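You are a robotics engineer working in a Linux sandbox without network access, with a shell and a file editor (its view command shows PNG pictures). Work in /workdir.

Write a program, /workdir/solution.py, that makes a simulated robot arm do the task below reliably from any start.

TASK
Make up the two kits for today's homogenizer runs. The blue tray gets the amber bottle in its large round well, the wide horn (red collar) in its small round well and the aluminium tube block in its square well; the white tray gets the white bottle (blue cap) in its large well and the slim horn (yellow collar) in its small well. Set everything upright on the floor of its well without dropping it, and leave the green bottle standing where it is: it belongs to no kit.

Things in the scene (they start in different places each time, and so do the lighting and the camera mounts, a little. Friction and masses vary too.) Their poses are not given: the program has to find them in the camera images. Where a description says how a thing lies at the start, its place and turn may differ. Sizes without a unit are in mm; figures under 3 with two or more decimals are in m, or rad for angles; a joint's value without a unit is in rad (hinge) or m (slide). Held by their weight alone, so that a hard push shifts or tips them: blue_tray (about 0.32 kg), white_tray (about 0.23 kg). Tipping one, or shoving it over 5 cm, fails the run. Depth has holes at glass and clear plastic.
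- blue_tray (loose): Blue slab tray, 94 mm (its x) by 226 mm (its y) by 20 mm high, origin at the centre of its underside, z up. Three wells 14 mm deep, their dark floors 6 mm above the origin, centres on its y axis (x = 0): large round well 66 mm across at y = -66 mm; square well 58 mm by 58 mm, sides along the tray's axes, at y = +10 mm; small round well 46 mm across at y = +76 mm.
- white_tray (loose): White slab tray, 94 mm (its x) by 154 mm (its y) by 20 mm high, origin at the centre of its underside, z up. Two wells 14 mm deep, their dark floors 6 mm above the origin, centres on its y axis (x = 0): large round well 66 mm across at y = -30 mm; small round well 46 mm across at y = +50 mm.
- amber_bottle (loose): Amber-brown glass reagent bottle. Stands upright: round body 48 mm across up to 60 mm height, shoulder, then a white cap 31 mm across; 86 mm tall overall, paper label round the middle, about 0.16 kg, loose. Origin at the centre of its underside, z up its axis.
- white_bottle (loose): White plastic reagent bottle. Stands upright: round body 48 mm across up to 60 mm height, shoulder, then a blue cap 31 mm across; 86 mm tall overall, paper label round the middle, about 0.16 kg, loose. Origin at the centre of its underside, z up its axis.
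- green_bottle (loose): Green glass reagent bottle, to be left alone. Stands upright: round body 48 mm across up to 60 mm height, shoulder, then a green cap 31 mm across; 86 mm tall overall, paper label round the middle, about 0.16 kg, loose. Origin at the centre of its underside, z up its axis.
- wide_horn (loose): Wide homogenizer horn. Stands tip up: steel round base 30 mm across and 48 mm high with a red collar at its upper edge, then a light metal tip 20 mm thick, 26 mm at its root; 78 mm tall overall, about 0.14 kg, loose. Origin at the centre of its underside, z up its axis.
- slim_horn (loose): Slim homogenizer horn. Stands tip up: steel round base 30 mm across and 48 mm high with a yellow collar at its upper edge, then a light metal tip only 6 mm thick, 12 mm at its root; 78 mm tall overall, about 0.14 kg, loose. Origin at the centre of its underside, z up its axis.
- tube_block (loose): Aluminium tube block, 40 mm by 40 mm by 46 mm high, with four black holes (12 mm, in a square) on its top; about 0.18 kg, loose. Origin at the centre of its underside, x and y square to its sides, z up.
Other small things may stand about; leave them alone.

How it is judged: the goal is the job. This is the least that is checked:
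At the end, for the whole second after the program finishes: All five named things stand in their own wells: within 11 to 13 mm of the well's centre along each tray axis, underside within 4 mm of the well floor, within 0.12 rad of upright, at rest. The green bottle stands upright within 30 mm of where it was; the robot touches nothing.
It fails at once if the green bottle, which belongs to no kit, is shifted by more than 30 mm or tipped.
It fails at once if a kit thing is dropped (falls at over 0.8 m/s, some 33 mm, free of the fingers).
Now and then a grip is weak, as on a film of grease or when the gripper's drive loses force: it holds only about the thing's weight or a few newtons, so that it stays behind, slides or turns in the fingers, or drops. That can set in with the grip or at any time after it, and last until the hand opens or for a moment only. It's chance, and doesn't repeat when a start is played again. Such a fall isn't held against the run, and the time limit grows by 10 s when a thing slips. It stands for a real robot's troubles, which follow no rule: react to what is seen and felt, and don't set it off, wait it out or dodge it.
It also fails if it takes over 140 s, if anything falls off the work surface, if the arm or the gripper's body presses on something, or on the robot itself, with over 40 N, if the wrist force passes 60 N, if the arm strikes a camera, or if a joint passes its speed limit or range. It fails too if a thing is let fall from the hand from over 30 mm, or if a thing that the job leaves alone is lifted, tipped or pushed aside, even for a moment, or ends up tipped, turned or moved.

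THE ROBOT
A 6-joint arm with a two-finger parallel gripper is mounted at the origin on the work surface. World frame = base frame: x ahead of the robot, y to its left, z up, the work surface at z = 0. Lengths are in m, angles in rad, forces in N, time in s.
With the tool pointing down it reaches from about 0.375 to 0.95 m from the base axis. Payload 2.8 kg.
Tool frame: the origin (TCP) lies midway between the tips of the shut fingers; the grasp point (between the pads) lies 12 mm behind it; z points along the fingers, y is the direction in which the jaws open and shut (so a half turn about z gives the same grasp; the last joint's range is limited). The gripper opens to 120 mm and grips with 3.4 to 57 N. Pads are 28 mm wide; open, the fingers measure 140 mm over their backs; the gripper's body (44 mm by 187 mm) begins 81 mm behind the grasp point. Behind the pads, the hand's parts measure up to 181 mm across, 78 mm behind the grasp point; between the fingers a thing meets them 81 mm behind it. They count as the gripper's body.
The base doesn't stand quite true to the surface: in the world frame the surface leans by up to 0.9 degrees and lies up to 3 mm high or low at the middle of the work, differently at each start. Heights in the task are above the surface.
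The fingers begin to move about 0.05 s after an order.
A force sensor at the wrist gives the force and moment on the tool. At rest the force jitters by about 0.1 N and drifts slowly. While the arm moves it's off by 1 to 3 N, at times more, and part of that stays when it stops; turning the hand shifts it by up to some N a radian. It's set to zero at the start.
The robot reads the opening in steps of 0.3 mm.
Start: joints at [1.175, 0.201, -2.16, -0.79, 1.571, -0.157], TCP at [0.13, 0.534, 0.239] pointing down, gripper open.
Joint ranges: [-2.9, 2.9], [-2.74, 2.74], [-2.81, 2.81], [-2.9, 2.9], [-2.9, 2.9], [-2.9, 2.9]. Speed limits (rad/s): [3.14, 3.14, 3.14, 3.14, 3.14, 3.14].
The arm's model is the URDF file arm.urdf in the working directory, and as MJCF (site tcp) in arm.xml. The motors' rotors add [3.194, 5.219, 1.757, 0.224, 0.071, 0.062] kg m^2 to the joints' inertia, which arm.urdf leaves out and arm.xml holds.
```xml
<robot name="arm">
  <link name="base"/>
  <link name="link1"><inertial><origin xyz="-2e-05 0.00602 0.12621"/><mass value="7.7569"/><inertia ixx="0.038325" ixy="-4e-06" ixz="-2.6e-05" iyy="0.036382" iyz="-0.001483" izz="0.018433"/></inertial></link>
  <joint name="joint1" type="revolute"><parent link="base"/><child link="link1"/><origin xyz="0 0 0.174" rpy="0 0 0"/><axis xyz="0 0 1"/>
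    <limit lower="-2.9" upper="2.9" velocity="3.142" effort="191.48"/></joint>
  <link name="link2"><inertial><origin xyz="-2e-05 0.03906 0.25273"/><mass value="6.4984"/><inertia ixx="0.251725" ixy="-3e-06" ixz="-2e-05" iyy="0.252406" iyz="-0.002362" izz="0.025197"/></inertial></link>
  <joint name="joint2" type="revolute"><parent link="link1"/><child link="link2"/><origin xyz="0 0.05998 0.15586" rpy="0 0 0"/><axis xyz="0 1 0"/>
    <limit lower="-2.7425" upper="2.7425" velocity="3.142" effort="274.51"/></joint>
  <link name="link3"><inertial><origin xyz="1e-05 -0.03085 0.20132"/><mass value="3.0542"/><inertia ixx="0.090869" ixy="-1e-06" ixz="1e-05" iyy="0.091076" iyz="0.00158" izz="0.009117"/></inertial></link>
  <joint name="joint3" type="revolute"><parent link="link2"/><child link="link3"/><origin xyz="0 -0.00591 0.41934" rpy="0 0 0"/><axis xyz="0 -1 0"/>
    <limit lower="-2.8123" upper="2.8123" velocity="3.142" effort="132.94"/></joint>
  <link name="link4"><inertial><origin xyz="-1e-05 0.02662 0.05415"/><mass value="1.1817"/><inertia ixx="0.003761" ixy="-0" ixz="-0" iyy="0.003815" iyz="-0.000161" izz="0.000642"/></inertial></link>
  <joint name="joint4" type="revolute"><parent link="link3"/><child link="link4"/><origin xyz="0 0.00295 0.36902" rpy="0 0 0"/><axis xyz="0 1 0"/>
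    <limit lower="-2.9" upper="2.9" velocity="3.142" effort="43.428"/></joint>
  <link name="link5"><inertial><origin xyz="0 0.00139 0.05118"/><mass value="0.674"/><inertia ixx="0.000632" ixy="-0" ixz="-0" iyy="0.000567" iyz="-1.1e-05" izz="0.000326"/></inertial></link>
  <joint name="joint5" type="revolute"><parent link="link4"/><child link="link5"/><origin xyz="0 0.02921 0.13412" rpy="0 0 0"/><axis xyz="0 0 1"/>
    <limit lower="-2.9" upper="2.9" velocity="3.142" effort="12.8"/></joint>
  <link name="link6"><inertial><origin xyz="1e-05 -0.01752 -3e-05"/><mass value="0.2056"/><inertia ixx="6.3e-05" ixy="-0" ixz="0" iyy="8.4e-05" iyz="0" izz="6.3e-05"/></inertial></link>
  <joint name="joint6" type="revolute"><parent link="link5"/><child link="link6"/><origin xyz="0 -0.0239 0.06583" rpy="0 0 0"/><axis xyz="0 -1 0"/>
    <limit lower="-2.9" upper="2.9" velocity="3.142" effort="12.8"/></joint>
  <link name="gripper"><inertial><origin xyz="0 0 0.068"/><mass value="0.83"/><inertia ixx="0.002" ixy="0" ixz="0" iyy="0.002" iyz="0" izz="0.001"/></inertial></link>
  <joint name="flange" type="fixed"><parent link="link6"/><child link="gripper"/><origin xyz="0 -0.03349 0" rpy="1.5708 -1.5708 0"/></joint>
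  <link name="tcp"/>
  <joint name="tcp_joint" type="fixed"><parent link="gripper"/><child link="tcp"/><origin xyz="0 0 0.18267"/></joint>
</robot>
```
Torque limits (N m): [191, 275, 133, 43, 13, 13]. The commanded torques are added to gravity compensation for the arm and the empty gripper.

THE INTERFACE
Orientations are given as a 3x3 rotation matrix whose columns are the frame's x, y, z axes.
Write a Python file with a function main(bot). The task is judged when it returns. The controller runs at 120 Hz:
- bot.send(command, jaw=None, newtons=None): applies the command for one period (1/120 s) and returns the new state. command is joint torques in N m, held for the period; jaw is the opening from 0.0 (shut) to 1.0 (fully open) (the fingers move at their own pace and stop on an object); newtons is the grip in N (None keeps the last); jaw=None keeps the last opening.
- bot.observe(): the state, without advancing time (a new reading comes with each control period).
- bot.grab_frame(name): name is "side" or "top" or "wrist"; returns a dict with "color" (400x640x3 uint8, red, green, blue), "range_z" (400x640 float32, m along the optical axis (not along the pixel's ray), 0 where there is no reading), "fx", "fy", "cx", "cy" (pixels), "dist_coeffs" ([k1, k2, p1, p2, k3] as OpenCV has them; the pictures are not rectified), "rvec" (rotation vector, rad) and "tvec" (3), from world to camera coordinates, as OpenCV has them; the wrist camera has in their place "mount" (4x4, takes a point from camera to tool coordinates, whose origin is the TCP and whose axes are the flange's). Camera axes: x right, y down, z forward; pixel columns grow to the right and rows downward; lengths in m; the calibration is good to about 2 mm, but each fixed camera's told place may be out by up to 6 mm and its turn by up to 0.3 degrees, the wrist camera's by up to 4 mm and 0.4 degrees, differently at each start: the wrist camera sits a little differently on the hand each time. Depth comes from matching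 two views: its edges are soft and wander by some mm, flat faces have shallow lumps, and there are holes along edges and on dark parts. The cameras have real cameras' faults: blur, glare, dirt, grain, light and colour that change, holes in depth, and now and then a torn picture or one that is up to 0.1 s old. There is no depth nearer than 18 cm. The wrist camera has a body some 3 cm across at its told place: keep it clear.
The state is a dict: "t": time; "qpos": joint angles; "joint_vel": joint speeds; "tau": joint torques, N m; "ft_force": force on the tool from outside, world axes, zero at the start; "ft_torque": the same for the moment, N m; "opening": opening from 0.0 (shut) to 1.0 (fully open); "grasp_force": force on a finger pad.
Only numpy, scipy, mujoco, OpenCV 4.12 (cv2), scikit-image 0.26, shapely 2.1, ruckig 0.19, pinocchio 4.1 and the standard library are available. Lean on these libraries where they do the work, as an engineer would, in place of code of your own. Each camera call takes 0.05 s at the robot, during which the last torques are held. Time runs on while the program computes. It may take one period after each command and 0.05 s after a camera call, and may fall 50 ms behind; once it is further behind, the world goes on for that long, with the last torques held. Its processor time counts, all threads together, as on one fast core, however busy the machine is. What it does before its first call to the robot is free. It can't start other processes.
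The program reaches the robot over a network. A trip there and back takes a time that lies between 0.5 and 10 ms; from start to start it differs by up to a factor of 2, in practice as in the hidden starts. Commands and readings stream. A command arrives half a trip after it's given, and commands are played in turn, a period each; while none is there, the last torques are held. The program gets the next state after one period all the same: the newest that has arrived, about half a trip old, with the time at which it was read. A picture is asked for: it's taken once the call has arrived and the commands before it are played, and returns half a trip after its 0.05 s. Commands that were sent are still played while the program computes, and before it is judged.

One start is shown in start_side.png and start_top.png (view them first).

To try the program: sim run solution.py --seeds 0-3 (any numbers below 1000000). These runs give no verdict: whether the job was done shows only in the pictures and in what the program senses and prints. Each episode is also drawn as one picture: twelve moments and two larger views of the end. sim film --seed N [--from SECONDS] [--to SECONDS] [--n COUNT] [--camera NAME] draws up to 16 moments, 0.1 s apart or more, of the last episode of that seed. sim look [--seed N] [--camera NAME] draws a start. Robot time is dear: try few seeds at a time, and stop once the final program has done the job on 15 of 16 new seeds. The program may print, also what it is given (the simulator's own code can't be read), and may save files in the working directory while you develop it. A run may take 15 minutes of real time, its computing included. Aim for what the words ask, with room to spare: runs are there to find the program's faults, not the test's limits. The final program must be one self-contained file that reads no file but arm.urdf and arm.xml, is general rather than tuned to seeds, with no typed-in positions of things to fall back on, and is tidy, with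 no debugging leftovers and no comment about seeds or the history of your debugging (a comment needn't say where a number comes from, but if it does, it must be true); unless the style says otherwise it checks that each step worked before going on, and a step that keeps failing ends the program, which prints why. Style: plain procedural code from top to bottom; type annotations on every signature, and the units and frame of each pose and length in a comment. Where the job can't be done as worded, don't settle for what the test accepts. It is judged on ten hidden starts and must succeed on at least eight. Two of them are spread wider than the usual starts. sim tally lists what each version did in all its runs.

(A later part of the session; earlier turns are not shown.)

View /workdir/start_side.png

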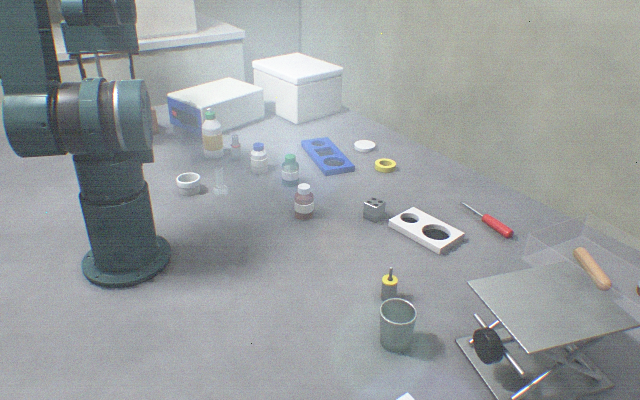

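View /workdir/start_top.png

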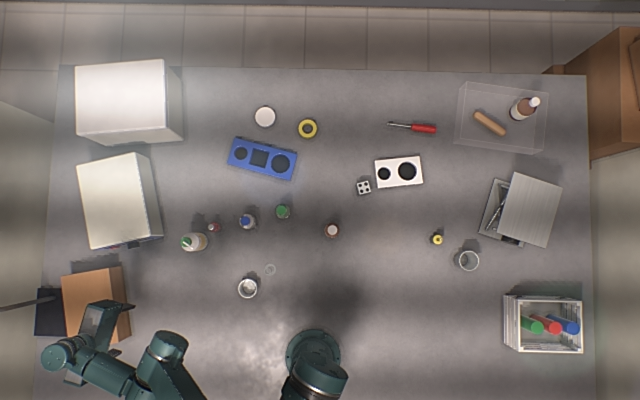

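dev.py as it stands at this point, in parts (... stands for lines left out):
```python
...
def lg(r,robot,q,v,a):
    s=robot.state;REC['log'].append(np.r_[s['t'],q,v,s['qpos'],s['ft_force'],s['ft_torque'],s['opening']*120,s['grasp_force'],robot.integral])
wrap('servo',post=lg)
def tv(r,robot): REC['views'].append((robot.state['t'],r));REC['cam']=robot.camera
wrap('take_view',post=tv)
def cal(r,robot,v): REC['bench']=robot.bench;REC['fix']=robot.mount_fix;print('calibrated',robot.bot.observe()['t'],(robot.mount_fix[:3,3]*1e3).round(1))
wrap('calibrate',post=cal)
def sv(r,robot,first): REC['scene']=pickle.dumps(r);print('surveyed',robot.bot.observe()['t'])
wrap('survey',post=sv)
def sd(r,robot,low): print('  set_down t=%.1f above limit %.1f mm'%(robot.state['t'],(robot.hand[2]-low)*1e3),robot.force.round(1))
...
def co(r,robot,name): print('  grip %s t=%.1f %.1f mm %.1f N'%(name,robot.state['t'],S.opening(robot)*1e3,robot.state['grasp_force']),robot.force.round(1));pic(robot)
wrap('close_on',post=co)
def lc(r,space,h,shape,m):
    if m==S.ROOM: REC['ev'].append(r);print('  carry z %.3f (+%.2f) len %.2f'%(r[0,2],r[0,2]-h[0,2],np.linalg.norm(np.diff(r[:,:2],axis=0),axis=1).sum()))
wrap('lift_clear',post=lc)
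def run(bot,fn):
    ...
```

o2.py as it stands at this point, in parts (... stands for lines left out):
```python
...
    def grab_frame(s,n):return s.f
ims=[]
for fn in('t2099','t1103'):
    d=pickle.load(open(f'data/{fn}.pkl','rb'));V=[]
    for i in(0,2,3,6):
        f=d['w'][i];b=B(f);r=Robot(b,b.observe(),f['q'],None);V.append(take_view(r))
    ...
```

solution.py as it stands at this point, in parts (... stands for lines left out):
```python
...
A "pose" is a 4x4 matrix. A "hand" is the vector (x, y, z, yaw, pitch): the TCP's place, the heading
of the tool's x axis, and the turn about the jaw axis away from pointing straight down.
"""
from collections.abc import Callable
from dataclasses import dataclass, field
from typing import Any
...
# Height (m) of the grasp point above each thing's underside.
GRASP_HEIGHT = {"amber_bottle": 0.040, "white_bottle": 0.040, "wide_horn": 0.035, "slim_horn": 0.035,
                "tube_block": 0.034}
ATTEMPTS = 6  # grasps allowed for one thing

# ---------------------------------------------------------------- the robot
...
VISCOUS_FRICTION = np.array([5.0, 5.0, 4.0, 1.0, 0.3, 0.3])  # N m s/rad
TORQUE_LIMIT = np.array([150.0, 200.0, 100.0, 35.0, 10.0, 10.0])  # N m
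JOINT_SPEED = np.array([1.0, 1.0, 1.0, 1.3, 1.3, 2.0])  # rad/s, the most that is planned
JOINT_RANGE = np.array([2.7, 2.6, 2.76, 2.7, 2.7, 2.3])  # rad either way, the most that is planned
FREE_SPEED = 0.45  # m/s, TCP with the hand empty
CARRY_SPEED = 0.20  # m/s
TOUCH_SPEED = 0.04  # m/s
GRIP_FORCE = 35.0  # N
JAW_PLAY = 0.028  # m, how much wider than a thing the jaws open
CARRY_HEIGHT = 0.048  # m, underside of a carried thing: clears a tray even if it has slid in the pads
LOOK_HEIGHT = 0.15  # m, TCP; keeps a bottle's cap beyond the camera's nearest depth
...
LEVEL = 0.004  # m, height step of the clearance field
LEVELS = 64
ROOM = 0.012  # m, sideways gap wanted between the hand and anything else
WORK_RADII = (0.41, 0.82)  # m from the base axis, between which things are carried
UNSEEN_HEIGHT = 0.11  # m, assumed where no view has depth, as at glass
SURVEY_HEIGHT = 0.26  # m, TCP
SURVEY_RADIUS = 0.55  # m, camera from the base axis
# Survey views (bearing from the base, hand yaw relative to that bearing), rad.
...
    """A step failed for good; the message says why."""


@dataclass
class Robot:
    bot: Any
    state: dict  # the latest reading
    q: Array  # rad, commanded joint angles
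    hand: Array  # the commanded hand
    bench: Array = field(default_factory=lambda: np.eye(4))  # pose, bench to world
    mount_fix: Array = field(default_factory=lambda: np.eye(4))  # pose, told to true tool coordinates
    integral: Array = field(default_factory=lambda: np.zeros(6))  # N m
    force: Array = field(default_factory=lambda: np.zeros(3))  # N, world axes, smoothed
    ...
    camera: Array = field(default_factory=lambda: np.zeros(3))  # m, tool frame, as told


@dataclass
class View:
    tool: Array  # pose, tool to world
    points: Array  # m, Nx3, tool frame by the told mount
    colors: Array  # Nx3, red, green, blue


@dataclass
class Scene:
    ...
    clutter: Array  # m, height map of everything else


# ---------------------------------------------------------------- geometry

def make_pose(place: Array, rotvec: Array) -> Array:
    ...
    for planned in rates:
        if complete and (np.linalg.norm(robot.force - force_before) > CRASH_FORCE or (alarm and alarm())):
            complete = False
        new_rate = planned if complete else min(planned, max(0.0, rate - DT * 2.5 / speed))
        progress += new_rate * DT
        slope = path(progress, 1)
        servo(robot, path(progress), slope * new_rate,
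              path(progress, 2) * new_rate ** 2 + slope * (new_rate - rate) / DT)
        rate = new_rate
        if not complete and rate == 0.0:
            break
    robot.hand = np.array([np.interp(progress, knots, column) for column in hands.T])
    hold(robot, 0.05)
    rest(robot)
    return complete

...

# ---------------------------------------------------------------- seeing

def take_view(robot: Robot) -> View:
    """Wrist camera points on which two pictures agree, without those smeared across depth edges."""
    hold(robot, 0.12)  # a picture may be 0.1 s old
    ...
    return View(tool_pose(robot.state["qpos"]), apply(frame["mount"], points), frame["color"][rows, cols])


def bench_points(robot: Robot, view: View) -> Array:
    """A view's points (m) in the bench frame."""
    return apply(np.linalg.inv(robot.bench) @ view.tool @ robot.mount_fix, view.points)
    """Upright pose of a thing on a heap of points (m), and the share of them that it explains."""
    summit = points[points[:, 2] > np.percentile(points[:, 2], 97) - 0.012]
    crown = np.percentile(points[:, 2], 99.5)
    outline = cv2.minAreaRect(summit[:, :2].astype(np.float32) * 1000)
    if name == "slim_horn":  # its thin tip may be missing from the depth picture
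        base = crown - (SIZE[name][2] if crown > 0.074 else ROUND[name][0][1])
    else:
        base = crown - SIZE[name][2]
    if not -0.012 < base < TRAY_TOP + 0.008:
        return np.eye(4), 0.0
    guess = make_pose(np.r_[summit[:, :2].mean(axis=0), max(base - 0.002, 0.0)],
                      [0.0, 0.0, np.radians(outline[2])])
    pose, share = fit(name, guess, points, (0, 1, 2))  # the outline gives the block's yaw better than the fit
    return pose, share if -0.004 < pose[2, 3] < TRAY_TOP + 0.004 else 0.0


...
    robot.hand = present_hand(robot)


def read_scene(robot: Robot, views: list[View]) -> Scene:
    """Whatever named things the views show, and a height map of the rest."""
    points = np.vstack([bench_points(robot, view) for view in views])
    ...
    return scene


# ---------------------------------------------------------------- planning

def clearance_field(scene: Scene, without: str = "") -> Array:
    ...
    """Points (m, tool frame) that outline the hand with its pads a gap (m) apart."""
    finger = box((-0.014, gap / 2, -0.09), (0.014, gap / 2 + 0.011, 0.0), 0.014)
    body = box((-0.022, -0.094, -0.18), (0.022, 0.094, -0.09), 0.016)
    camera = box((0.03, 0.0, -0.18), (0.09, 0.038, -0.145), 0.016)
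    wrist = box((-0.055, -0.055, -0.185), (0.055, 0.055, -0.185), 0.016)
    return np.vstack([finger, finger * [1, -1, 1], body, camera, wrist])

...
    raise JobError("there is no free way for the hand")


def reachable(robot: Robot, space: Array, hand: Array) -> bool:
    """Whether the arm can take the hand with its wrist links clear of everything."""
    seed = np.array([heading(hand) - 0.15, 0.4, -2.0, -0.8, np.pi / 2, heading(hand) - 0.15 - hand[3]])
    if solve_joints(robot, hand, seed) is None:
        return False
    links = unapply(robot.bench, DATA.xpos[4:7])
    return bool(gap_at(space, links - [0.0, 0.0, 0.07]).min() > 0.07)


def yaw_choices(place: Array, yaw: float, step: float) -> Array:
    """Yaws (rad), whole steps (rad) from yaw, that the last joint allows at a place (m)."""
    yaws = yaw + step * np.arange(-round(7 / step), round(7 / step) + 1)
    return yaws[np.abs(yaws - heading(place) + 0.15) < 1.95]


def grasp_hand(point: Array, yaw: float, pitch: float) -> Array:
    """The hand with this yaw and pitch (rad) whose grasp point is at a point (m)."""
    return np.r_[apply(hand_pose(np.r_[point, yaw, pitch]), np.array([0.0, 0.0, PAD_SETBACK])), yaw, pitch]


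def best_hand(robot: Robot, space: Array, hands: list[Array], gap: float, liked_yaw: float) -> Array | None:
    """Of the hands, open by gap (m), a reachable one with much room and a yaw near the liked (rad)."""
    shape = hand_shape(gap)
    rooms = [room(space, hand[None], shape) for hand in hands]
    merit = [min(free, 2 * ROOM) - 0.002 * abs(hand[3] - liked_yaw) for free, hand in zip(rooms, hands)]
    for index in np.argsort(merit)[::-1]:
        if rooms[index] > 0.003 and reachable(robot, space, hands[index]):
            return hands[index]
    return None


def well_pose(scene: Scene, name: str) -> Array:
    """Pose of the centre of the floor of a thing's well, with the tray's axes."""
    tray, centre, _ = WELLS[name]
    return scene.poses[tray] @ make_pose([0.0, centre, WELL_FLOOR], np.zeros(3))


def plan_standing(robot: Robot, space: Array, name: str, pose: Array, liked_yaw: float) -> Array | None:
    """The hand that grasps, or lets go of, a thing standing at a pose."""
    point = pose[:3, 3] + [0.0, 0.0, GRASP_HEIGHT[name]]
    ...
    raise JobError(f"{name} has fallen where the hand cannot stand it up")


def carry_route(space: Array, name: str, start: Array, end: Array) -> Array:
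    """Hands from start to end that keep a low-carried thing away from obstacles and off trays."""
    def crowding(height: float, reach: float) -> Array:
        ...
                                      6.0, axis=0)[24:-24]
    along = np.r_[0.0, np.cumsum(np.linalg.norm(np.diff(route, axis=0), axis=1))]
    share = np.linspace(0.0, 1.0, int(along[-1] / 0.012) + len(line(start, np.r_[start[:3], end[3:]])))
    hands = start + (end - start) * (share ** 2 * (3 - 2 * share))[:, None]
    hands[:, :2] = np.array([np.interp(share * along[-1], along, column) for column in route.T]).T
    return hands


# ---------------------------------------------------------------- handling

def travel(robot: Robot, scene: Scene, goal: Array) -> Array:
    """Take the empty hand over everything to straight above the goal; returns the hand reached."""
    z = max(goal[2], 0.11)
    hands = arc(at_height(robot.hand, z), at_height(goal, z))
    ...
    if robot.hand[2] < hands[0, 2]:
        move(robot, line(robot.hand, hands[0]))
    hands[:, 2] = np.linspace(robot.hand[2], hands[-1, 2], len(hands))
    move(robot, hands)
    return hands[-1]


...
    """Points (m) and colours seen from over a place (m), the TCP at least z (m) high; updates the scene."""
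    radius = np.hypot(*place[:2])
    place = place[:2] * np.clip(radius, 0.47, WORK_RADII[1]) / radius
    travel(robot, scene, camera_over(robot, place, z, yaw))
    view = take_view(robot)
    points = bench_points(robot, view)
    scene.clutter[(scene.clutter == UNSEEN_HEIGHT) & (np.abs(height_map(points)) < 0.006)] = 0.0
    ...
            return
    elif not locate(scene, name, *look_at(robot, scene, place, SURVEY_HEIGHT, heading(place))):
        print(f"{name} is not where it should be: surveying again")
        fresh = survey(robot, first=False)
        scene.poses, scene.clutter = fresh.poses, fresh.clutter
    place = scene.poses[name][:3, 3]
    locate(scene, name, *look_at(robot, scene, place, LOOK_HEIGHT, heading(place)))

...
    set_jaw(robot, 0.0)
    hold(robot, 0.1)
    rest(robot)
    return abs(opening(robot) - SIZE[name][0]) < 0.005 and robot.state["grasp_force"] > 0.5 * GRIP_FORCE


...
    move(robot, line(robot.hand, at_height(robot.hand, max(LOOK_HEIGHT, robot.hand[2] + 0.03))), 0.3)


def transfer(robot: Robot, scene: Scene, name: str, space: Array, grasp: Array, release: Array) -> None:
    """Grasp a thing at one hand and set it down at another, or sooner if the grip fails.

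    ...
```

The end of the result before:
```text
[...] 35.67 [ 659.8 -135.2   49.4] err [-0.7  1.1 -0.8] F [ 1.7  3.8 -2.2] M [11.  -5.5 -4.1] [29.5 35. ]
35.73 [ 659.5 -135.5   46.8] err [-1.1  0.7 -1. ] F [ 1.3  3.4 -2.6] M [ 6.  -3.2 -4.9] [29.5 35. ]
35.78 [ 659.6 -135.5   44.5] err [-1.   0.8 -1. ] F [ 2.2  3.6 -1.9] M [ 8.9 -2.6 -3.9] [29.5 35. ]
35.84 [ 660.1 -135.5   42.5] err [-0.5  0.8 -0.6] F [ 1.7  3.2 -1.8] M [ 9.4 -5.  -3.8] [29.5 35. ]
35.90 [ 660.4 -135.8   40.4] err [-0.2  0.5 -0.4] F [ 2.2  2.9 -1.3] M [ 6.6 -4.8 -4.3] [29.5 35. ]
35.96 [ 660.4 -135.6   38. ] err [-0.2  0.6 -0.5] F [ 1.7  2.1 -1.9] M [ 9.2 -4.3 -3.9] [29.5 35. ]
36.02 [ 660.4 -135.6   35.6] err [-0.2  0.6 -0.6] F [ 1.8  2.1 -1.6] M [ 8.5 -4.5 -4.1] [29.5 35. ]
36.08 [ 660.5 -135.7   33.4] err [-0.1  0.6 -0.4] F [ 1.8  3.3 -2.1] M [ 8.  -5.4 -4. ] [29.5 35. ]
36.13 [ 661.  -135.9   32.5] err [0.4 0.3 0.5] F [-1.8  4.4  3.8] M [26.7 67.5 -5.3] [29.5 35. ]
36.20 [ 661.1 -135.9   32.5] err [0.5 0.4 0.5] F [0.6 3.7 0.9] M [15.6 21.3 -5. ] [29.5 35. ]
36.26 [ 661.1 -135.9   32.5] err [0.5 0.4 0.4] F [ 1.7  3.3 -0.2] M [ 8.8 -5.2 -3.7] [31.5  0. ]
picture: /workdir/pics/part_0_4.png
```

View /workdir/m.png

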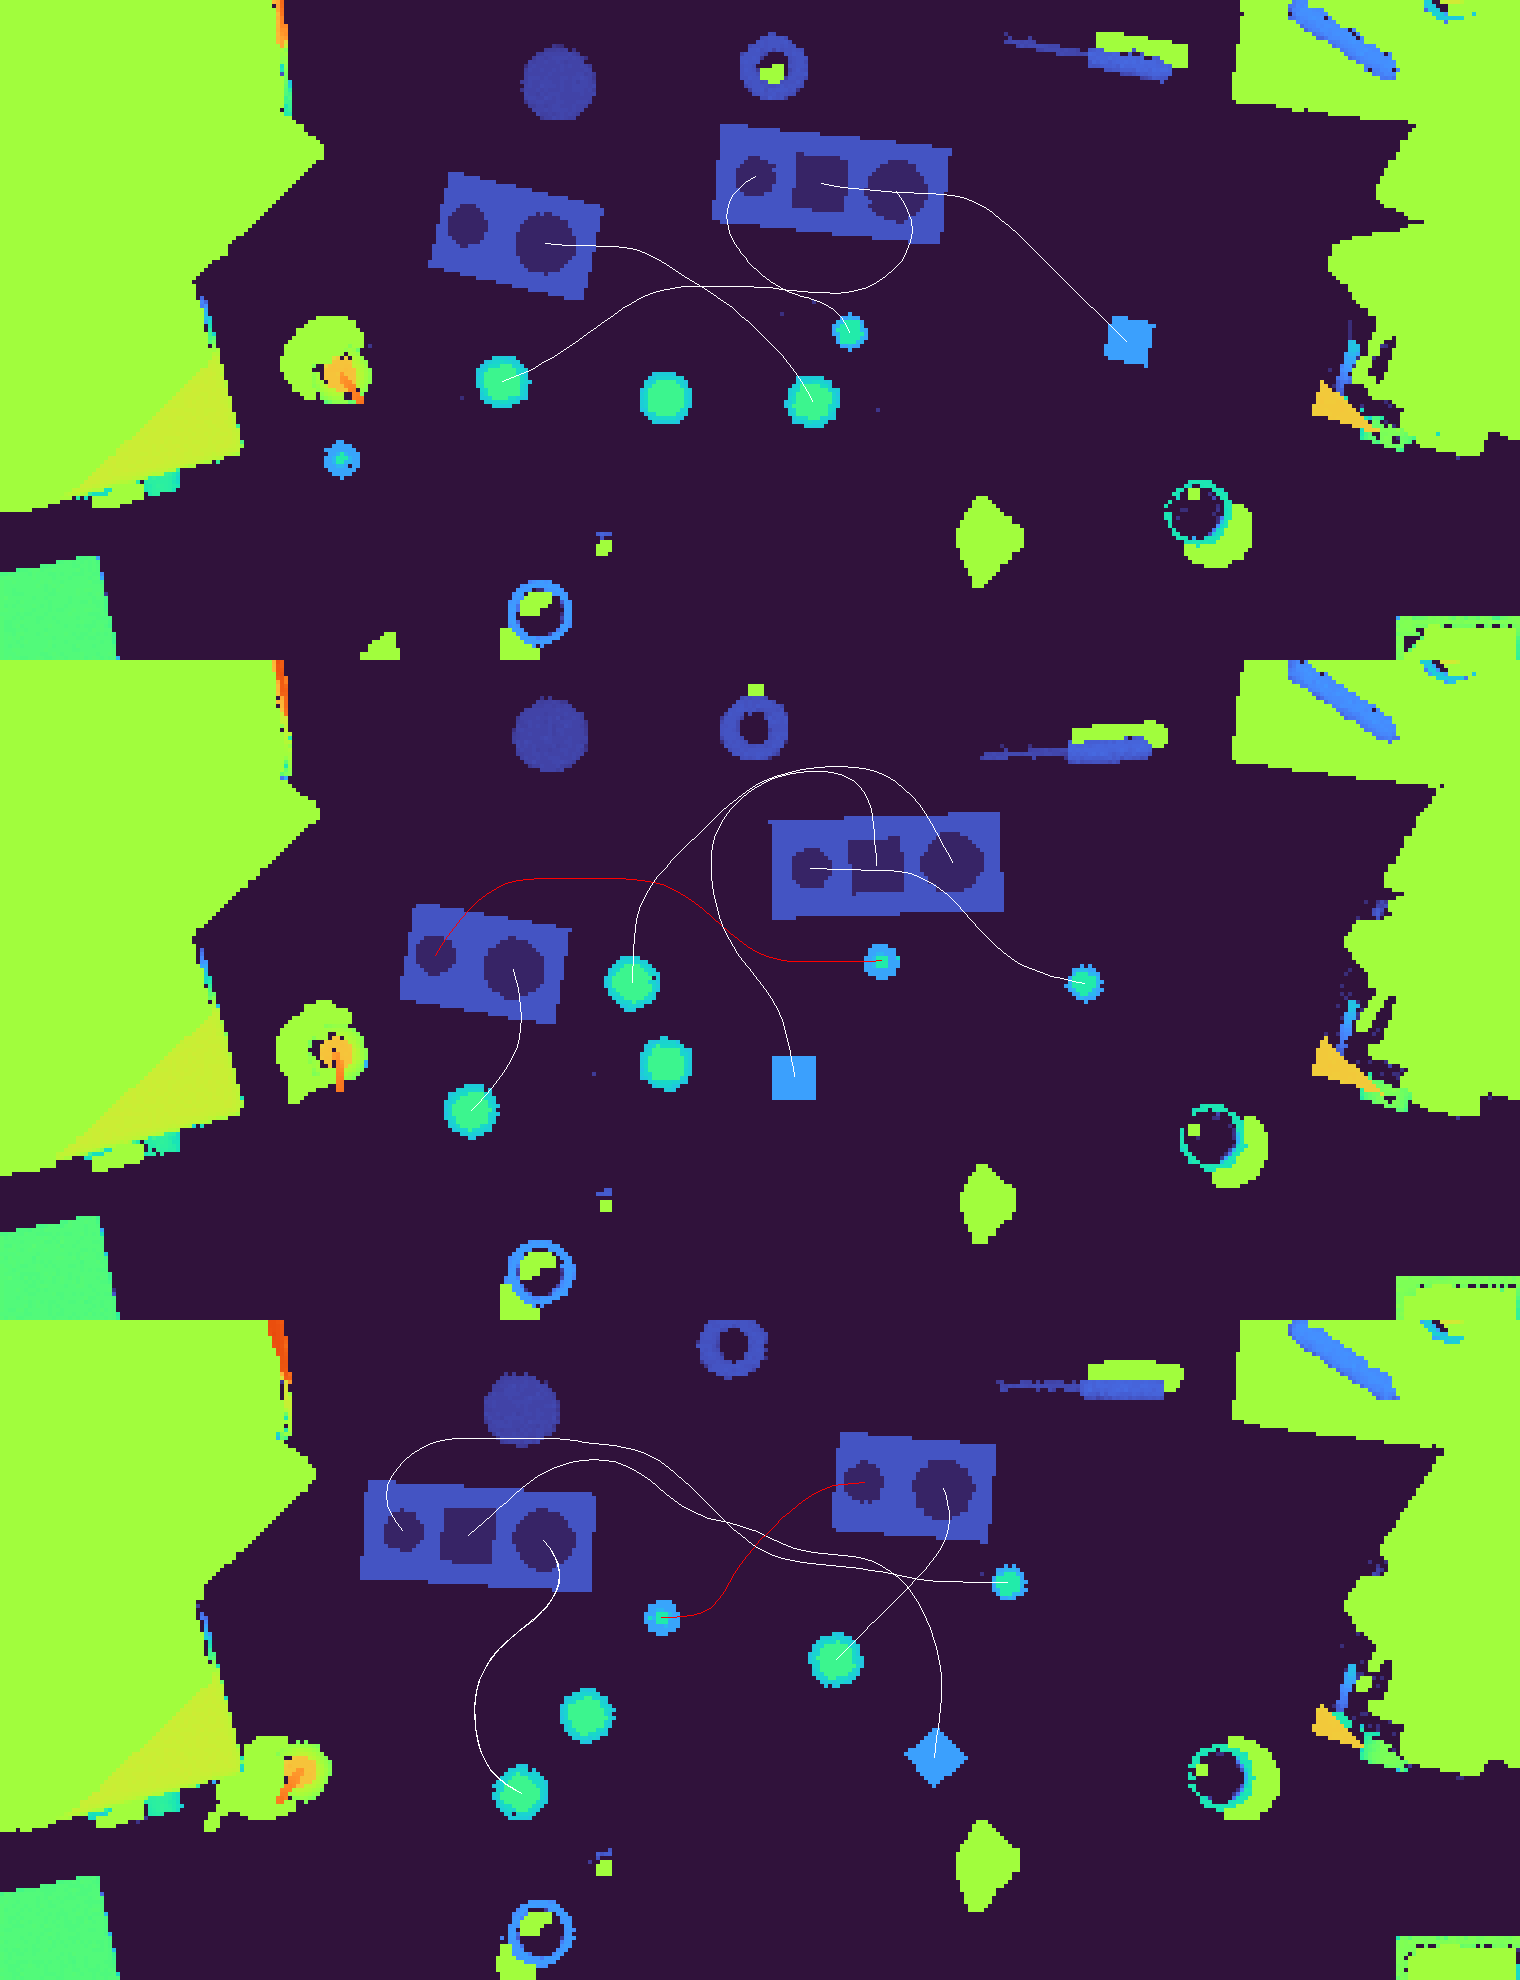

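```bash
cd /workdir; cat > a4.py <<'E'
import pickle,sys,glob,numpy as np
from solution import *
np.set_printoptions(precision=1,suppress=True,linewidth=220)
for tag,a,b in(('14279',23.2,23.7),('14279',27.4,28.6),('23827',31.,32.1),('08654',11.5,11.7),('08654',34.5,34.7)):
    L=np.array(pickle.load(open(f'data/r{tag}.pkl','rb'))['log']);k=(L[:,0]>a)&(L[:,0]<b)
    print(tag,a,'\n',L[k,26].round().astype(int),'\n',L[k,25][::3])
E
python a4.py
```

```text
14279 23.2 
 [ 0  0  0  0  0  0  0  0  0  0  0  0  0  0  0  0  0  0  0  0  0  0  0  0  0 17 35 35 35 35 35 35 35 35 35 35 35 35 35 35 35 35 35 35 35 35 35 26 20] 
 [76.  76.  76.  75.7 72.8 68.2 62.6 56.1 49.5 47.2 47.2 47.2 47.2 47.2 47.2 47.2 47.2]
14279 27.4 
 [ 0  0  0  0  0  0  0  0  0  0  0  0  0  0  0  0  0  0  0  0  0  0  0  0  9 35 35 35 35 35 35 35 35 35 35 35 35 35 35 35 35 35 35 35 35 35 35 26 11 11 11 11 11 11 11 11 11 11 11 11 11 11 11 11 11 11 11 11 11 11 11 11 11
 11 11 11 11 11 11 11 11 11 11 11 11 11 11 11 11 11 11 11 11 11 11 11 11 11 11 11 11 11 11 11 11 11 11 11 11 11 11 11 11 11 11 11 11 11 11 11 11 11 11 11 11] 
 [76.  76.  76.  75.1 71.5 66.2 60.3 54.1 47.5 47.2 47.2 47.2 47.2 47.2 47.2 47.2 47.5 47.5 47.5 47.5 47.5 47.5 47.5 47.5 47.5 47.5 47.5 47.5 47.5 47.5 47.5 47.5 47.5 47.5 47.5 47.5 47.5 47.5 47.5 47.5 47.5 47.5]
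23827 31.0 
 [ 0  0  0  0  0  0  0  0  0  0  0  0  0  0  0  0  0  0 18 35 35 35 35 35 35 35 35 35 35 35 35 35 35 35 35 35 35 35 35 35 35 35  7  6  6  6  6  6  6  6  6  6  6  6  6  6  6  6  6  6  6  6  6  6  6  6  6  6  6  6  6  6  6
  6  6  6  6  6  6  6  6  6  6  6  6  6  6  6  6  6  6  6  6  6  6  6  6  6  6  6  6  6  6  6  6  6  6  6  6  6  6  6  6  6  6  6] 
 [76.  75.1 71.5 66.2 60.3 54.1 47.5 47.2 47.2 47.2 47.2 47.2 47.2 47.2 47.5 47.5 47.5 47.5 47.5 47.5 47.5 47.5 47.5 47.5 47.5 47.5 47.5 47.5 47.5 47.5 47.5 47.5 47.5 47.5 47.5 47.5 47.5 47.5 47.5]
08654 11.5 
 [35 35 35 35 26 20 16 14 13 12 11 11 11 35 35 35 35 35 35 35 35 35] 
 [47.5 47.5 47.5 47.9 47.5 47.2 47.2 47.2]
08654 34.5 
 [35 35 35 35 35 35 35 35 35 35 26 20 16 14 13 12 11 11 35 35 35 35 35] 
 [29.5 29.5 29.5 29.5 29.5 29.8 29.5 29.5]
```

```bash
cd /workdir; cp solution.py v1_solution.bak; cat > ed.py <<'E'
s=open('solution.py').read()
def rep(a,b):
    global s
    assert s.count(a)==1,(s.count(a),a); s=s.replace(a,b)
def between(a,b,new):
    global s
    i=s.index(a);j=s.index(b,i);s=s[:i]+new+s[j:]
rep("2.7, 2.7, 2.3])","2.7, 2.7, 2.8])")
rep("JAW_PLAY = 0.028","JAW_PLAY = 0.024")
rep("ATTEMPTS = 6","""# Ways to grasp a standing thing, best first: (pitch in rad, extra grasp height in m).
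GRASP_STYLES = ((0.0, 0.0), (0.0, 0.006), (-0.2, 0.004), (0.2, 0.004), (-0.4, 0.006), (0.4, 0.006))
ATTEMPTS = 6""")
rep("UNSEEN_HEIGHT = 0.11  # m, assumed where no view has depth, as at glass\n","UNSEEN_HEIGHT = 0.11  # m, assumed where no camera sees the bench\nGLASS_HEIGHT = 0.10  # m, assumed of glassware, which gives no depth\n")
rep('''        rate = new_rate
''','''        rate = new_rate
        robot.hand = np.array([np.interp(progress, knots, column) for column in hands.T])
''')
rep('''            break
    robot.hand = np.array([np.interp(progress, knots, column) for column in hands.T])
''','''            break
''')
rep("DT * 2.5 / speed","DT * BRAKING / speed")
rep("GRIP_FORCE = 35.0  # N\n","BRAKING = 2.0  # m/s^2, when a move is cut short\nGRIP_FORCE = 35.0  # N\nWEAK_GRIP = 0.7 * GRIP_FORCE  # N on a pad, below which the drive has lost force\n")
between("def take_view","def bench_points",'''def read_camera(robot: Robot, camera: str, noise: float) -> tuple[dict, Array, Array]:
    """A frame, and the points (m, camera frame) and colours on which two of the camera's pictures agree.

    noise is the camera's depth noise (m). Points smeared across depth edges are left out.
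    """
    frame = robot.bot.grab_frame(camera)
    for _ in range(4):
        earlier, frame = frame, robot.bot.grab_frame(camera)
        both = (earlier["range_z"] > 0) & (frame["range_z"] > 0)
        agree = both & (np.abs(earlier["range_z"] - frame["range_z"]) < 8 * noise)
        if agree.sum() > 0.95 * both.sum():
            break
    depth = (earlier["range_z"] + frame["range_z"]) / 2
    square = np.ones((3, 3), np.uint8)
    step = cv2.dilate(depth * agree, square) - cv2.erode(np.where(agree, depth, np.float32(9.0)), square)
    rows, cols = np.nonzero(agree & (step < 12 * noise))
    rays = np.c_[(cols - frame["cx"]) / frame["fx"], (rows - frame["cy"]) / frame["fy"]]
    if np.any(frame["dist_coeffs"]):
        rays = cv2.undistortPoints(rays[:, None], np.eye(3), frame["dist_coeffs"])[:, 0]
    return frame, np.c_[rays, np.ones(len(rays))] * depth[rows, cols, None], frame["color"][rows, cols]


def take_view(robot: Robot) -> View:
    """What the wrist camera sees within 0.8 m, with the arm at rest."""
    hold(robot, 0.12)  # a picture may be 0.1 s old
    rest(robot)
    frame, points, colors = read_camera(robot, "wrist", 0.001)
    robot.state = robot.bot.observe()
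    close = points[:, 2] < 0.8
    return View(tool_pose(robot.state["qpos"]), apply(frame["mount"], points[close]), colors[close])


''')
rep('''    guess = make_pose(np.r_[summit[:, :2].mean(axis=0), max(base - 0.002, 0.0)],
                      [0.0, 0.0, np.radians(outline[2])])
    pose, share = fit(name, guess, points, (0, 1, 2))  # the outline gives the block's yaw better than the fit
''','''    guess = make_pose([*np.divide(centre, 1000), max(base - 0.002, 0.0)], [0.0, 0.0, np.radians(turn)])
    # Seen from above, the block's whole outline places it better than a fit to its flat top does.
    outlined = name == "tube_block" and min(sides) > 36.0
    pose, share = fit(name, guess, points, (2,) if outlined else (0, 1, 2))
''')
rep("    outline = cv2.minAreaRect(summit[:, :2].astype(np.float32) * 1000)\n","    centre, sides, turn = cv2.minAreaRect(summit[:, :2].astype(np.float32) * 1000)  # mm, mm, degrees\n")
between("def read_scene","# ---------------------------------------------------------------- planning",'''def read_poses(robot: Robot, views: list[View]) -> dict[str, Array]:
    """Poses of whatever named things the views show."""
    points = np.vstack([bench_points(robot, view) for view in views])
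    colors = np.vstack([view.colors for view in views])
    trays = {name: refit_tray(name, pose, points) for name, pose in guess_trays(points).items()}
    poses = {name: pose for name, pose in trays.items() if pose is not None}
    for fitter in (fit_standing, fit_fallen):
        missing = tuple(name for name in LOOSE if name not in poses)
        if missing:
            poses |= identify(missing, points, colors, find_blobs(points, poses), fitter)
    return poses


def find_all(robot: Robot, views: list[View]) -> dict[str, Array]:
    """Poses of all the named things; adds a wider sweep to the views if one is missing."""
    poses = read_poses(robot, views)
    if len(poses) < len(SIZE):
        views += sweep(robot, SECOND_SURVEY)
        poses = read_poses(robot, views)
    missing = [name for name in SIZE if name not in poses]
    if missing:
        raise JobError(f"cannot find {', '.join(missing)}")
    return poses


def overhead_maps(robot: Robot, frame: dict, points: Array, wrist_heights: Array) -> tuple[Array, Array]:
    """Height map (m) and map of depth holes from the top camera's frame and points (m, camera frame).

    Both are shifted onto the wrist camera's height map (m), since the top camera's told place is rough.
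    """
    to_camera = make_pose(frame["tvec"], frame["rvec"]) @ robot.bench
    points = unapply(to_camera, points)
    surface, _ = level(points[np.hypot(points[:, 0] - SURVEY_RADIUS, points[:, 1]) < 0.35][::7])
    points = unapply(surface, points)
    heights = height_map(points[(points[:, 2] > -0.02) & (points[:, 2] < SURVEY_HEIGHT - 0.04)])  # not the arm
    heights = np.where(heights < -0.5, cv2.morphologyEx(heights, cv2.MORPH_CLOSE, np.ones((3, 3))), heights)

    floor = np.c_[cell_centre(np.argwhere(np.ones(MAP_SHAPE))), np.zeros(np.prod(MAP_SHAPE))]
    lens = np.array([[frame["fx"], 0.0, frame["cx"]], [0.0, frame["fy"], frame["cy"]], [0.0, 0.0, 1.0]])
    pixels = cv2.projectPoints(apply(to_camera @ surface, floor), np.zeros(3), np.zeros(3), lens,
                               frame["dist_coeffs"])[0].reshape(*MAP_SHAPE, 2).astype(np.float32)
    holes = cv2.remap((frame["range_z"] == 0).astype(np.uint8), pixels, None, cv2.INTER_NEAREST)

    match = cv2.matchTemplate(np.clip(wrist_heights, 0.0, 0.05), np.clip(heights, 0.0, 0.05)[5:-5, 5:-5],
                              cv2.TM_CCORR)
    shift = np.array(np.unravel_index(match.argmax(), match.shape)) - 5
    return np.roll(heights, shift, (0, 1)), np.roll(holes, shift, (0, 1)) > 0


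def map_clutter(robot: Robot, views: list[View], poses: dict[str, Array], frame: dict, overhead: Array) -> Array:
    """Height map (m) of all but the named things, from the views and the top camera's frame and points."""
    points = np.vstack([bench_points(robot, view) for view in views])
    wrist = height_map(points)
    top, holes = overhead_maps(robot, frame, overhead, wrist)
    unseen = wrist < -0.5
    clutter = height_map(points[unexplained(points, poses)])
    clutter = np.where((unseen & (top > 0.014)) | (top > 0.11), np.maximum(clutter, top), clutter).clip(0.0)
    clutter[ndimage.binary_opening(unseen & (top < -0.5), np.ones((3, 3)))] = UNSEEN_HEIGHT

    # Glass is a hole in the top camera's depth under which the wrist camera, too, misses some bench.
    named = np.any([height_map(solid(name, pose, CELL * 0.7)) > -0.5 for name, pose in poses.items()], axis=0)
    holes = ndimage.binary_opening(ndimage.binary_closing(holes), np.ones((4, 4)))
    holes &= ~ndimage.binary_dilation(named, iterations=6)
    glass = ndimage.binary_propagation(holes & unseen, mask=holes)
    clutter[glass & ((clutter < GLASS_HEIGHT) | (clutter == UNSEEN_HEIGHT))] = GLASS_HEIGHT
    clutter[ndimage.binary_dilation(named, iterations=2) & (clutter <= UNSEEN_HEIGHT)] = 0.0
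    return clutter


def survey(robot: Robot) -> Scene:
    """Calibrate the wrist camera, find every named thing and map the rest."""
    robot.camera = robot.bot.grab_frame("wrist")["mount"][:3, 3]
    frame, overhead, _ = read_camera(robot, "top", 0.003)
    views = sweep(robot, SURVEY)
    calibrate(robot, views)
    poses = find_all(robot, views)
    return Scene(poses, map_clutter(robot, views, poses, frame, overhead))


''')
rep('''    camera = box((0.03, 0.0, -0.18), (0.09, 0.038, -0.145), 0.016)
''','''    camera = box((0.052, 0.0, -0.18), (0.089, 0.037, -0.145), 0.016)
''')
between("def reachable","def grasp_hand",'''def reachable(robot: Robot, space: Array, hand: Array) -> bool:
    """Whether the arm can take the hand, and the same one higher up, with its wrist links clear."""
    q = np.array([heading(hand) - 0.15, 0.4, -2.0, -0.8, np.pi / 2, heading(hand) - 0.15 - hand[3]])
    for z in (SURVEY_HEIGHT, hand[2]):
        q = solve_joints(robot, at_height(hand, z), q)
        if q is None or abs(q[5]) > JOINT_RANGE[5] - 0.1:
            return False
    links = unapply(robot.bench, DATA.xpos[4:7])  # origins of links 4 to 6, each taken as 70 mm in radius
    return bool(gap_at(space, links - [0.0, 0.0, 0.07]).min() > 0.07)


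def yaw_choices(place: Array, yaw: float, step: float) -> Array:
    """Yaws (rad), whole steps (rad) from yaw, that the last joint allows at a place (m)."""
    yaws = yaw + step * np.arange(-round(10 / step), round(10 / step) + 1)
    return yaws[np.abs(yaws - heading(place) + 0.15) < JOINT_RANGE[5] - 0.1]


''')
between("def best_hand","def well_pose",'''def best_hand(robot: Robot, space: Array, hands: list[Array], gap: float,
              liked_yaw: float) -> tuple[Array | None, float]:
    """Of the hands, open by gap (m), a reachable one with a yaw near the liked (rad), and its room (m)."""
    shape = hand_shape(gap)
    rooms = [room(space, hand[None], shape) for hand in hands]
    merit = [min(free, 2 * ROOM) - 0.002 * abs(hand[3] - liked_yaw) - 0.001 * abs(hand[3] - heading(hand))
             for free, hand in zip(rooms, hands)]
    for index in np.argsort(merit)[::-1]:
        if rooms[index] > LEAST_ROOM and reachable(robot, space, hands[index]):
            return hands[index], rooms[index]
    return None, 0.0


''')
rep("WORK_RADII =","LEAST_ROOM = 0.003  # m, the least such gap that is accepted\nWORK_RADII =")
between("def plan_standing","def carry_route",'''def plan_kitting(robot: Robot, scene: Scene, space: Array, name: str) -> Plan | None:
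    """How to take a standing thing to its well, in the plainest style that leaves room."""
    gap, plans = SIZE[name][0] + JAW_PLAY, []
    for pitch, rise in GRASP_STYLES:
        ends, rooms, liked_yaw = [], [], robot.hand[3]
        for pose in (scene.poses[name], well_pose(scene, name)):
            point = pose[:3, 3] + [0.0, 0.0, GRASP_HEIGHT[name] + rise]
            yaws = yaw_choices(point, heading(pose[:, 0]), np.pi / 18 if name in ROUND else np.pi / 2)
            hand, free = best_hand(robot, space, [grasp_hand(point, yaw, pitch) for yaw in yaws], gap, liked_yaw)
            if hand is None:
                break
            ends.append(hand)
            rooms.append(free)
            liked_yaw = hand[3]
        else:
            plans.append(Plan(*ends, min(rooms)))
            if min(rooms) >= ROOM:
                break
    return max(plans, key=lambda plan: plan.room, default=None)


def plan_righting(robot: Robot, space: Array, name: str, pose: Array) -> Plan | None:
    """How to grasp a thing fallen to a pose and stand it on a free spot of the bench nearby."""
    gap, angle, azimuth = SIZE[name][0] + JAW_PLAY, tilt(pose), heading(pose[:, 2])
    point = apply(pose, np.array([0.0, 0.0, GRASP_HEIGHT[name]]))
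    spots = cell_centre(np.argwhere(space[2, ::8, ::8] > 0.07) * 8)
    spots = spots[np.abs(np.hypot(*spots.T) - SURVEY_RADIUS) < 0.11]
    spots = spots[np.argsort(np.linalg.norm(spots - point[:2], axis=1))][:30:3]
    # The turn upright is shared between the pitch at the grasp and the pitch left at the release.
    shares = ((0.0,) if angle < 0.8 else ()) + (0.5, 0.65, 0.35, 0.75)
    for share, rise, sign in itertools.product(shares, (0.0, 0.004, 0.008, 0.012), (1.0, -1.0)):
        yaws = yaw_choices(point, azimuth + (np.pi if sign > 0 else 0.0), 2 * np.pi)
        grasps = [grasp_hand(point + [0.0, 0.0, rise], yaw, sign * angle * (1 - share)) for yaw in yaws]
        grasp, grasp_room = best_hand(robot, space, grasps, gap, robot.hand[3])
        if grasp is None:
            continue
        for spot in spots:
            above = np.r_[spot, GRASP_HEIGHT[name] + rise * np.cos(angle)]
            releases = [grasp_hand(above, yaw, -sign * angle * share) for yaw in yaw_choices(spot, 0.0, np.pi / 6)]
            release, release_room = best_hand(robot, space, releases, gap, grasp[3])
            if release_room >= ROOM:
                return Plan(grasp, release, min(grasp_room, release_room))
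    return None


''')
rep("from collections.abc","import itertools\nfrom collections.abc")
rep('''# ---------------------------------------------------------------- geometry''','''@dataclass
class Plan:
    grasp: Array  # the hand at which a thing is taken
    release: Array  # the hand at which it is let go
    room: float  # m, the least sideways gap round the hand at either


# ---------------------------------------------------------------- geometry''')
rep('''    hands = start + (end - start) * (share ** 2 * (3 - 2 * share))[:, None]
    hands[:, :2] = np.array([np.interp(share * along[-1], along, column) for column in route.T]).T
''','''    hands = np.linspace(start, end, len(share))
    hands[:, :2] = np.array([np.interp(share * along[-1], along, column) for column in route.T]).T
    # The yaw follows the bearing, so that the last joint turns evenly and stays in range.
    hands[:, 3] += np.arctan2(hands[:, 1], hands[:, 0]) - np.linspace(heading(start), heading(end), len(share))
''')
rep('''    travel(robot, scene, camera_over(robot, place, z, yaw))
''','''    travel(robot, scene, camera_over(robot, place, z, np.clip(yaw, heading(place) - 2.0, heading(place) + 2.0)))
''')
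rep('''def travel(robot: Robot, scene: Scene, goal: Array) -> Array:
    """Take the empty hand over everything to straight above the goal; returns the hand reached."""''','''def travel(robot: Robot, scene: Scene, goal: Array) -> None:
    """Take the empty hand over everything to the goal, or to straight above it."""''')
rep('''    move(robot, hands)
    return hands[-1]
''','''    move(robot, hands)
''')
rep('''        fresh = survey(robot, first=False)
        scene.poses, scene.clutter = fresh.poses, fresh.clutter
''','''        scene.poses = find_all(robot, sweep(robot, SURVEY))
''')
rep('''robot.state["grasp_force"] > 0.5 * GRIP_FORCE''','''robot.state["grasp_force"] > WEAK_GRIP''')
between("def transfer","def main",'''def transfer(robot: Robot, scene: Scene, space: Array, name: str, plan: Plan) -> None:
    """Grasp a thing and set it down as planned, or sooner if the grip fails.

    Leaves in the scene the pose at which the thing is expected.
    """
    in_hand = np.linalg.inv(hand_pose(plan.grasp)) @ scene.poses[name]  # pose, thing to tool
    load = solid(name, in_hand, 0.008)  # m, tool frame
    shape = np.vstack([hand_shape(SIZE[name][0]), load])

    def landing(hand: Array) -> float:
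        """The TCP's height (m) at which the load, held as grasped, would meet the bench."""
        return hand[2] - apply(hand_pose(hand), load)[:, 2].min()

    z = max(landing(plan.release) + CARRY_HEIGHT, plan.grasp[2] + 0.03)
    route = carry_route(space, name, at_height(plan.grasp, z), at_height(plan.release, z))
    route = lift_clear(space, route, shape, min(ROOM, plan.room))

    robot.jaw = SIZE[name][0] + JAW_PLAY
    travel(robot, scene, plan.grasp)
    move(robot, line(robot.hand, plan.grasp), 0.2)
    if not close_on(robot, name):
        print(f"{name}: no firm grip ({opening(robot) * 1000:.0f} mm, {robot.state['grasp_force']:.0f} N)")
        let_go(robot, name)
        return
    width = opening(robot)

    def escaped() -> bool:
        return abs(opening(robot) - width) > 0.002

    def failing() -> bool:
        return escaped() or robot.state["grasp_force"] < WEAK_GRIP

    def must_land() -> bool:
        """A weakened grip ends the carry only over clear bench; an escape ends it anywhere."""
        if escaped() or not failing():
            return escaped()
        return room(space, at_height(robot.hand, landing(robot.hand) + 0.008)[None], shape) > 0.03

    lifted = follow(robot, line(robot.hand, route[0]), 0.15, failing)
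    if (lifted and follow(robot, route, CARRY_SPEED, must_land)
            and follow(robot, line(robot.hand, at_height(plan.release, z)), 0.15, escaped)):
        set_down(robot, plan.release[2] - 0.004)
    else:
        print(f"{name}: the grip failed at t = {robot.state['t']:.1f} s")
        hold(robot, 0.2)
        if opening(robot) > 0.003:
            set_down(robot, (landing(robot.hand) if lifted else plan.grasp[2]) - 0.003)
    scene.poses[name] = hand_pose(robot.hand) @ in_hand
    let_go(robot, name)


def kit(robot: Robot, scene: Scene, name: str, look_yaw: float) -> None:
    """Work on one thing until it is seen standing in its well; the first look is at look_yaw (rad)."""
    inspect(robot, scene, name, look_yaw)
    for _ in range(ATTEMPTS):
        if in_well(scene, name):
            break
        space = clearance_field(scene, without=name)
        if tilt(scene.poses[name]) > 0.15:
            print(f"{name} has fallen: standing it up")
            plan = plan_righting(robot, space, name, scene.poses[name])
        else:
            plan = plan_kitting(robot, scene, space, name)
        if plan is None:
            raise JobError(f"the hand has no room to move {name}")
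        transfer(robot, scene, space, name, plan)
        inspect(robot, scene, name, robot.hand[3])
    if not in_well(scene, name):
        raise JobError(f"{name} is not in its well after {ATTEMPTS} grasps")
    offset = unapply(well_pose(scene, name), scene.poses[name][:3, 3])
    print(f"{name} stands in its well, off by {np.round(offset * 1000, 1)} mm, at t = {robot.state['t']:.1f} s")


def next_thing(robot: Robot, scene: Scene, waiting: list[str]) -> tuple[str, float]:
    """The nearest waiting thing that is not hemmed in, and the yaw (rad) at which to look at it."""
    choices = []
    for name in sorted(waiting, key=lambda thing: np.linalg.norm(scene.poses[thing][:2, 3] - robot.hand[:2])):
        plan = plan_kitting(robot, scene, clearance_field(scene, without=name), name)
        choices.append((0.0, name, robot.hand[3]) if plan is None else (plan.room, name, plan.grasp[3]))
        if choices[-1][0] >= ROOM:
            break
    return max(choices)[1:]


def make_kits(robot: Robot) -> None:
    """Survey, fill the wells, and look both trays over until nothing is amiss."""
    scene = survey(robot)
    waiting = list(WELLS)
    for _ in range(3):
        while waiting:
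            name, look_yaw = next_thing(robot, scene, waiting)
            kit(robot, scene, name, look_yaw)
            waiting.remove(name)
        for tray in sorted(TRAYS, key=lambda t: np.linalg.norm(scene.poses[t][:2, 3] - robot.hand[:2])):
            place = scene.poses[tray][:3, 3]
            seen = look_at(robot, scene, place, LOOK_HEIGHT + 0.03, heading(place))
            waiting += [name for name in WELLS if WELLS[name][0] == tray
                        and not (locate(scene, name, *seen) and in_well(scene, name))]
        if not waiting:
            return
    raise JobError(f"the last check keeps failing for {', '.join(waiting)}")


''')
open('solution.py','w').write(s)
d=open('dev.py').read()
d=d.replace("def sv(r,robot,first)","def sv(r,robot)").replace("REC['cam']=robot.camera","REC['cam']=robot.camera").replace("if m==S.ROOM:","if m<=S.ROOM:")
d=d.replace("def run(","def mc(robot,views,poses,frame,over): REC['top']=(frame,over.astype('f4'))\nwrap('map_clutter',pre=mc)\ndef tr(robot,scene,space,name,plan): print('  plan',name,plan.grasp.round(3),plan.release.round(3),round(plan.room,3))\nwrap('transfer',pre=tr)\ndef run(")
open('dev.py','w').write(d)
E
python ed.py
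cat > o3.py <<'E'
from solution import *
import pickle,time
np.set_printoptions(precision=3,suppress=True,linewidth=170)
ims=[]
for tag,fn in(('20993','t2099'),('11026','t1103')):
    R=pickle.load(open(f'data/r{tag}.pkl','rb'));it=iter(pickle.load(open(f'data/{fn}.pkl','rb'))['top'])
    class B:
        def grab_frame(s,n):return next(it)
    r=Robot(B(),None,None,np.zeros(5),R['bench'],R['fix']);V=[v for t,v in R['views'][:4]]
    t=time.process_time();f,o,_=read_camera(r,'top',.003);t1=time.process_time();P=read_poses(r,V);t2=time.process_time();h=map_clutter(r,V,P,f,o);print(t1-t,t2-t1,time.process_time()-t2,len(P),h.dtype)
    for n,p in P.items():h=np.maximum(h,height_map(solid(n,p,.003)))
    ims.append(cv2.resize(cv2.applyColorMap((h/.22*255).clip(0,255).astype('u1'),cv2.COLORMAP_TURBO),None,fx=3,fy=3,interpolation=0)[::-1,::-1])
cv2.imwrite('m.png',np.vstack(ims))
R=pickle.load(open(f'data/r06877.pkl','rb'));sc=pickle.loads(R['scene']);r=Robot(None,None,None,np.zeros(5),R['bench'],R['fix'])
t=time.process_time();print(plan_kitting(r,sc,clearance_field(sc,'slim_horn'),'slim_horn'),time.process_time()-t)
E
python o3.py
```

View /workdir/m.png

```text
0.027030620000000116 0.626243729 0.5498369830000001 8 float32
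0.022842488999999855 0.6062872640000001 0.5494077829999999 8 float32
Plan(grasp=array([ 0.381,  0.418,  0.029, -0.676,  0.   ]), release=array([ 0.615,  0.292,  0.035, -0.576,  0.   ]), room=0.017987599596381187) 0.08002481100000036
```

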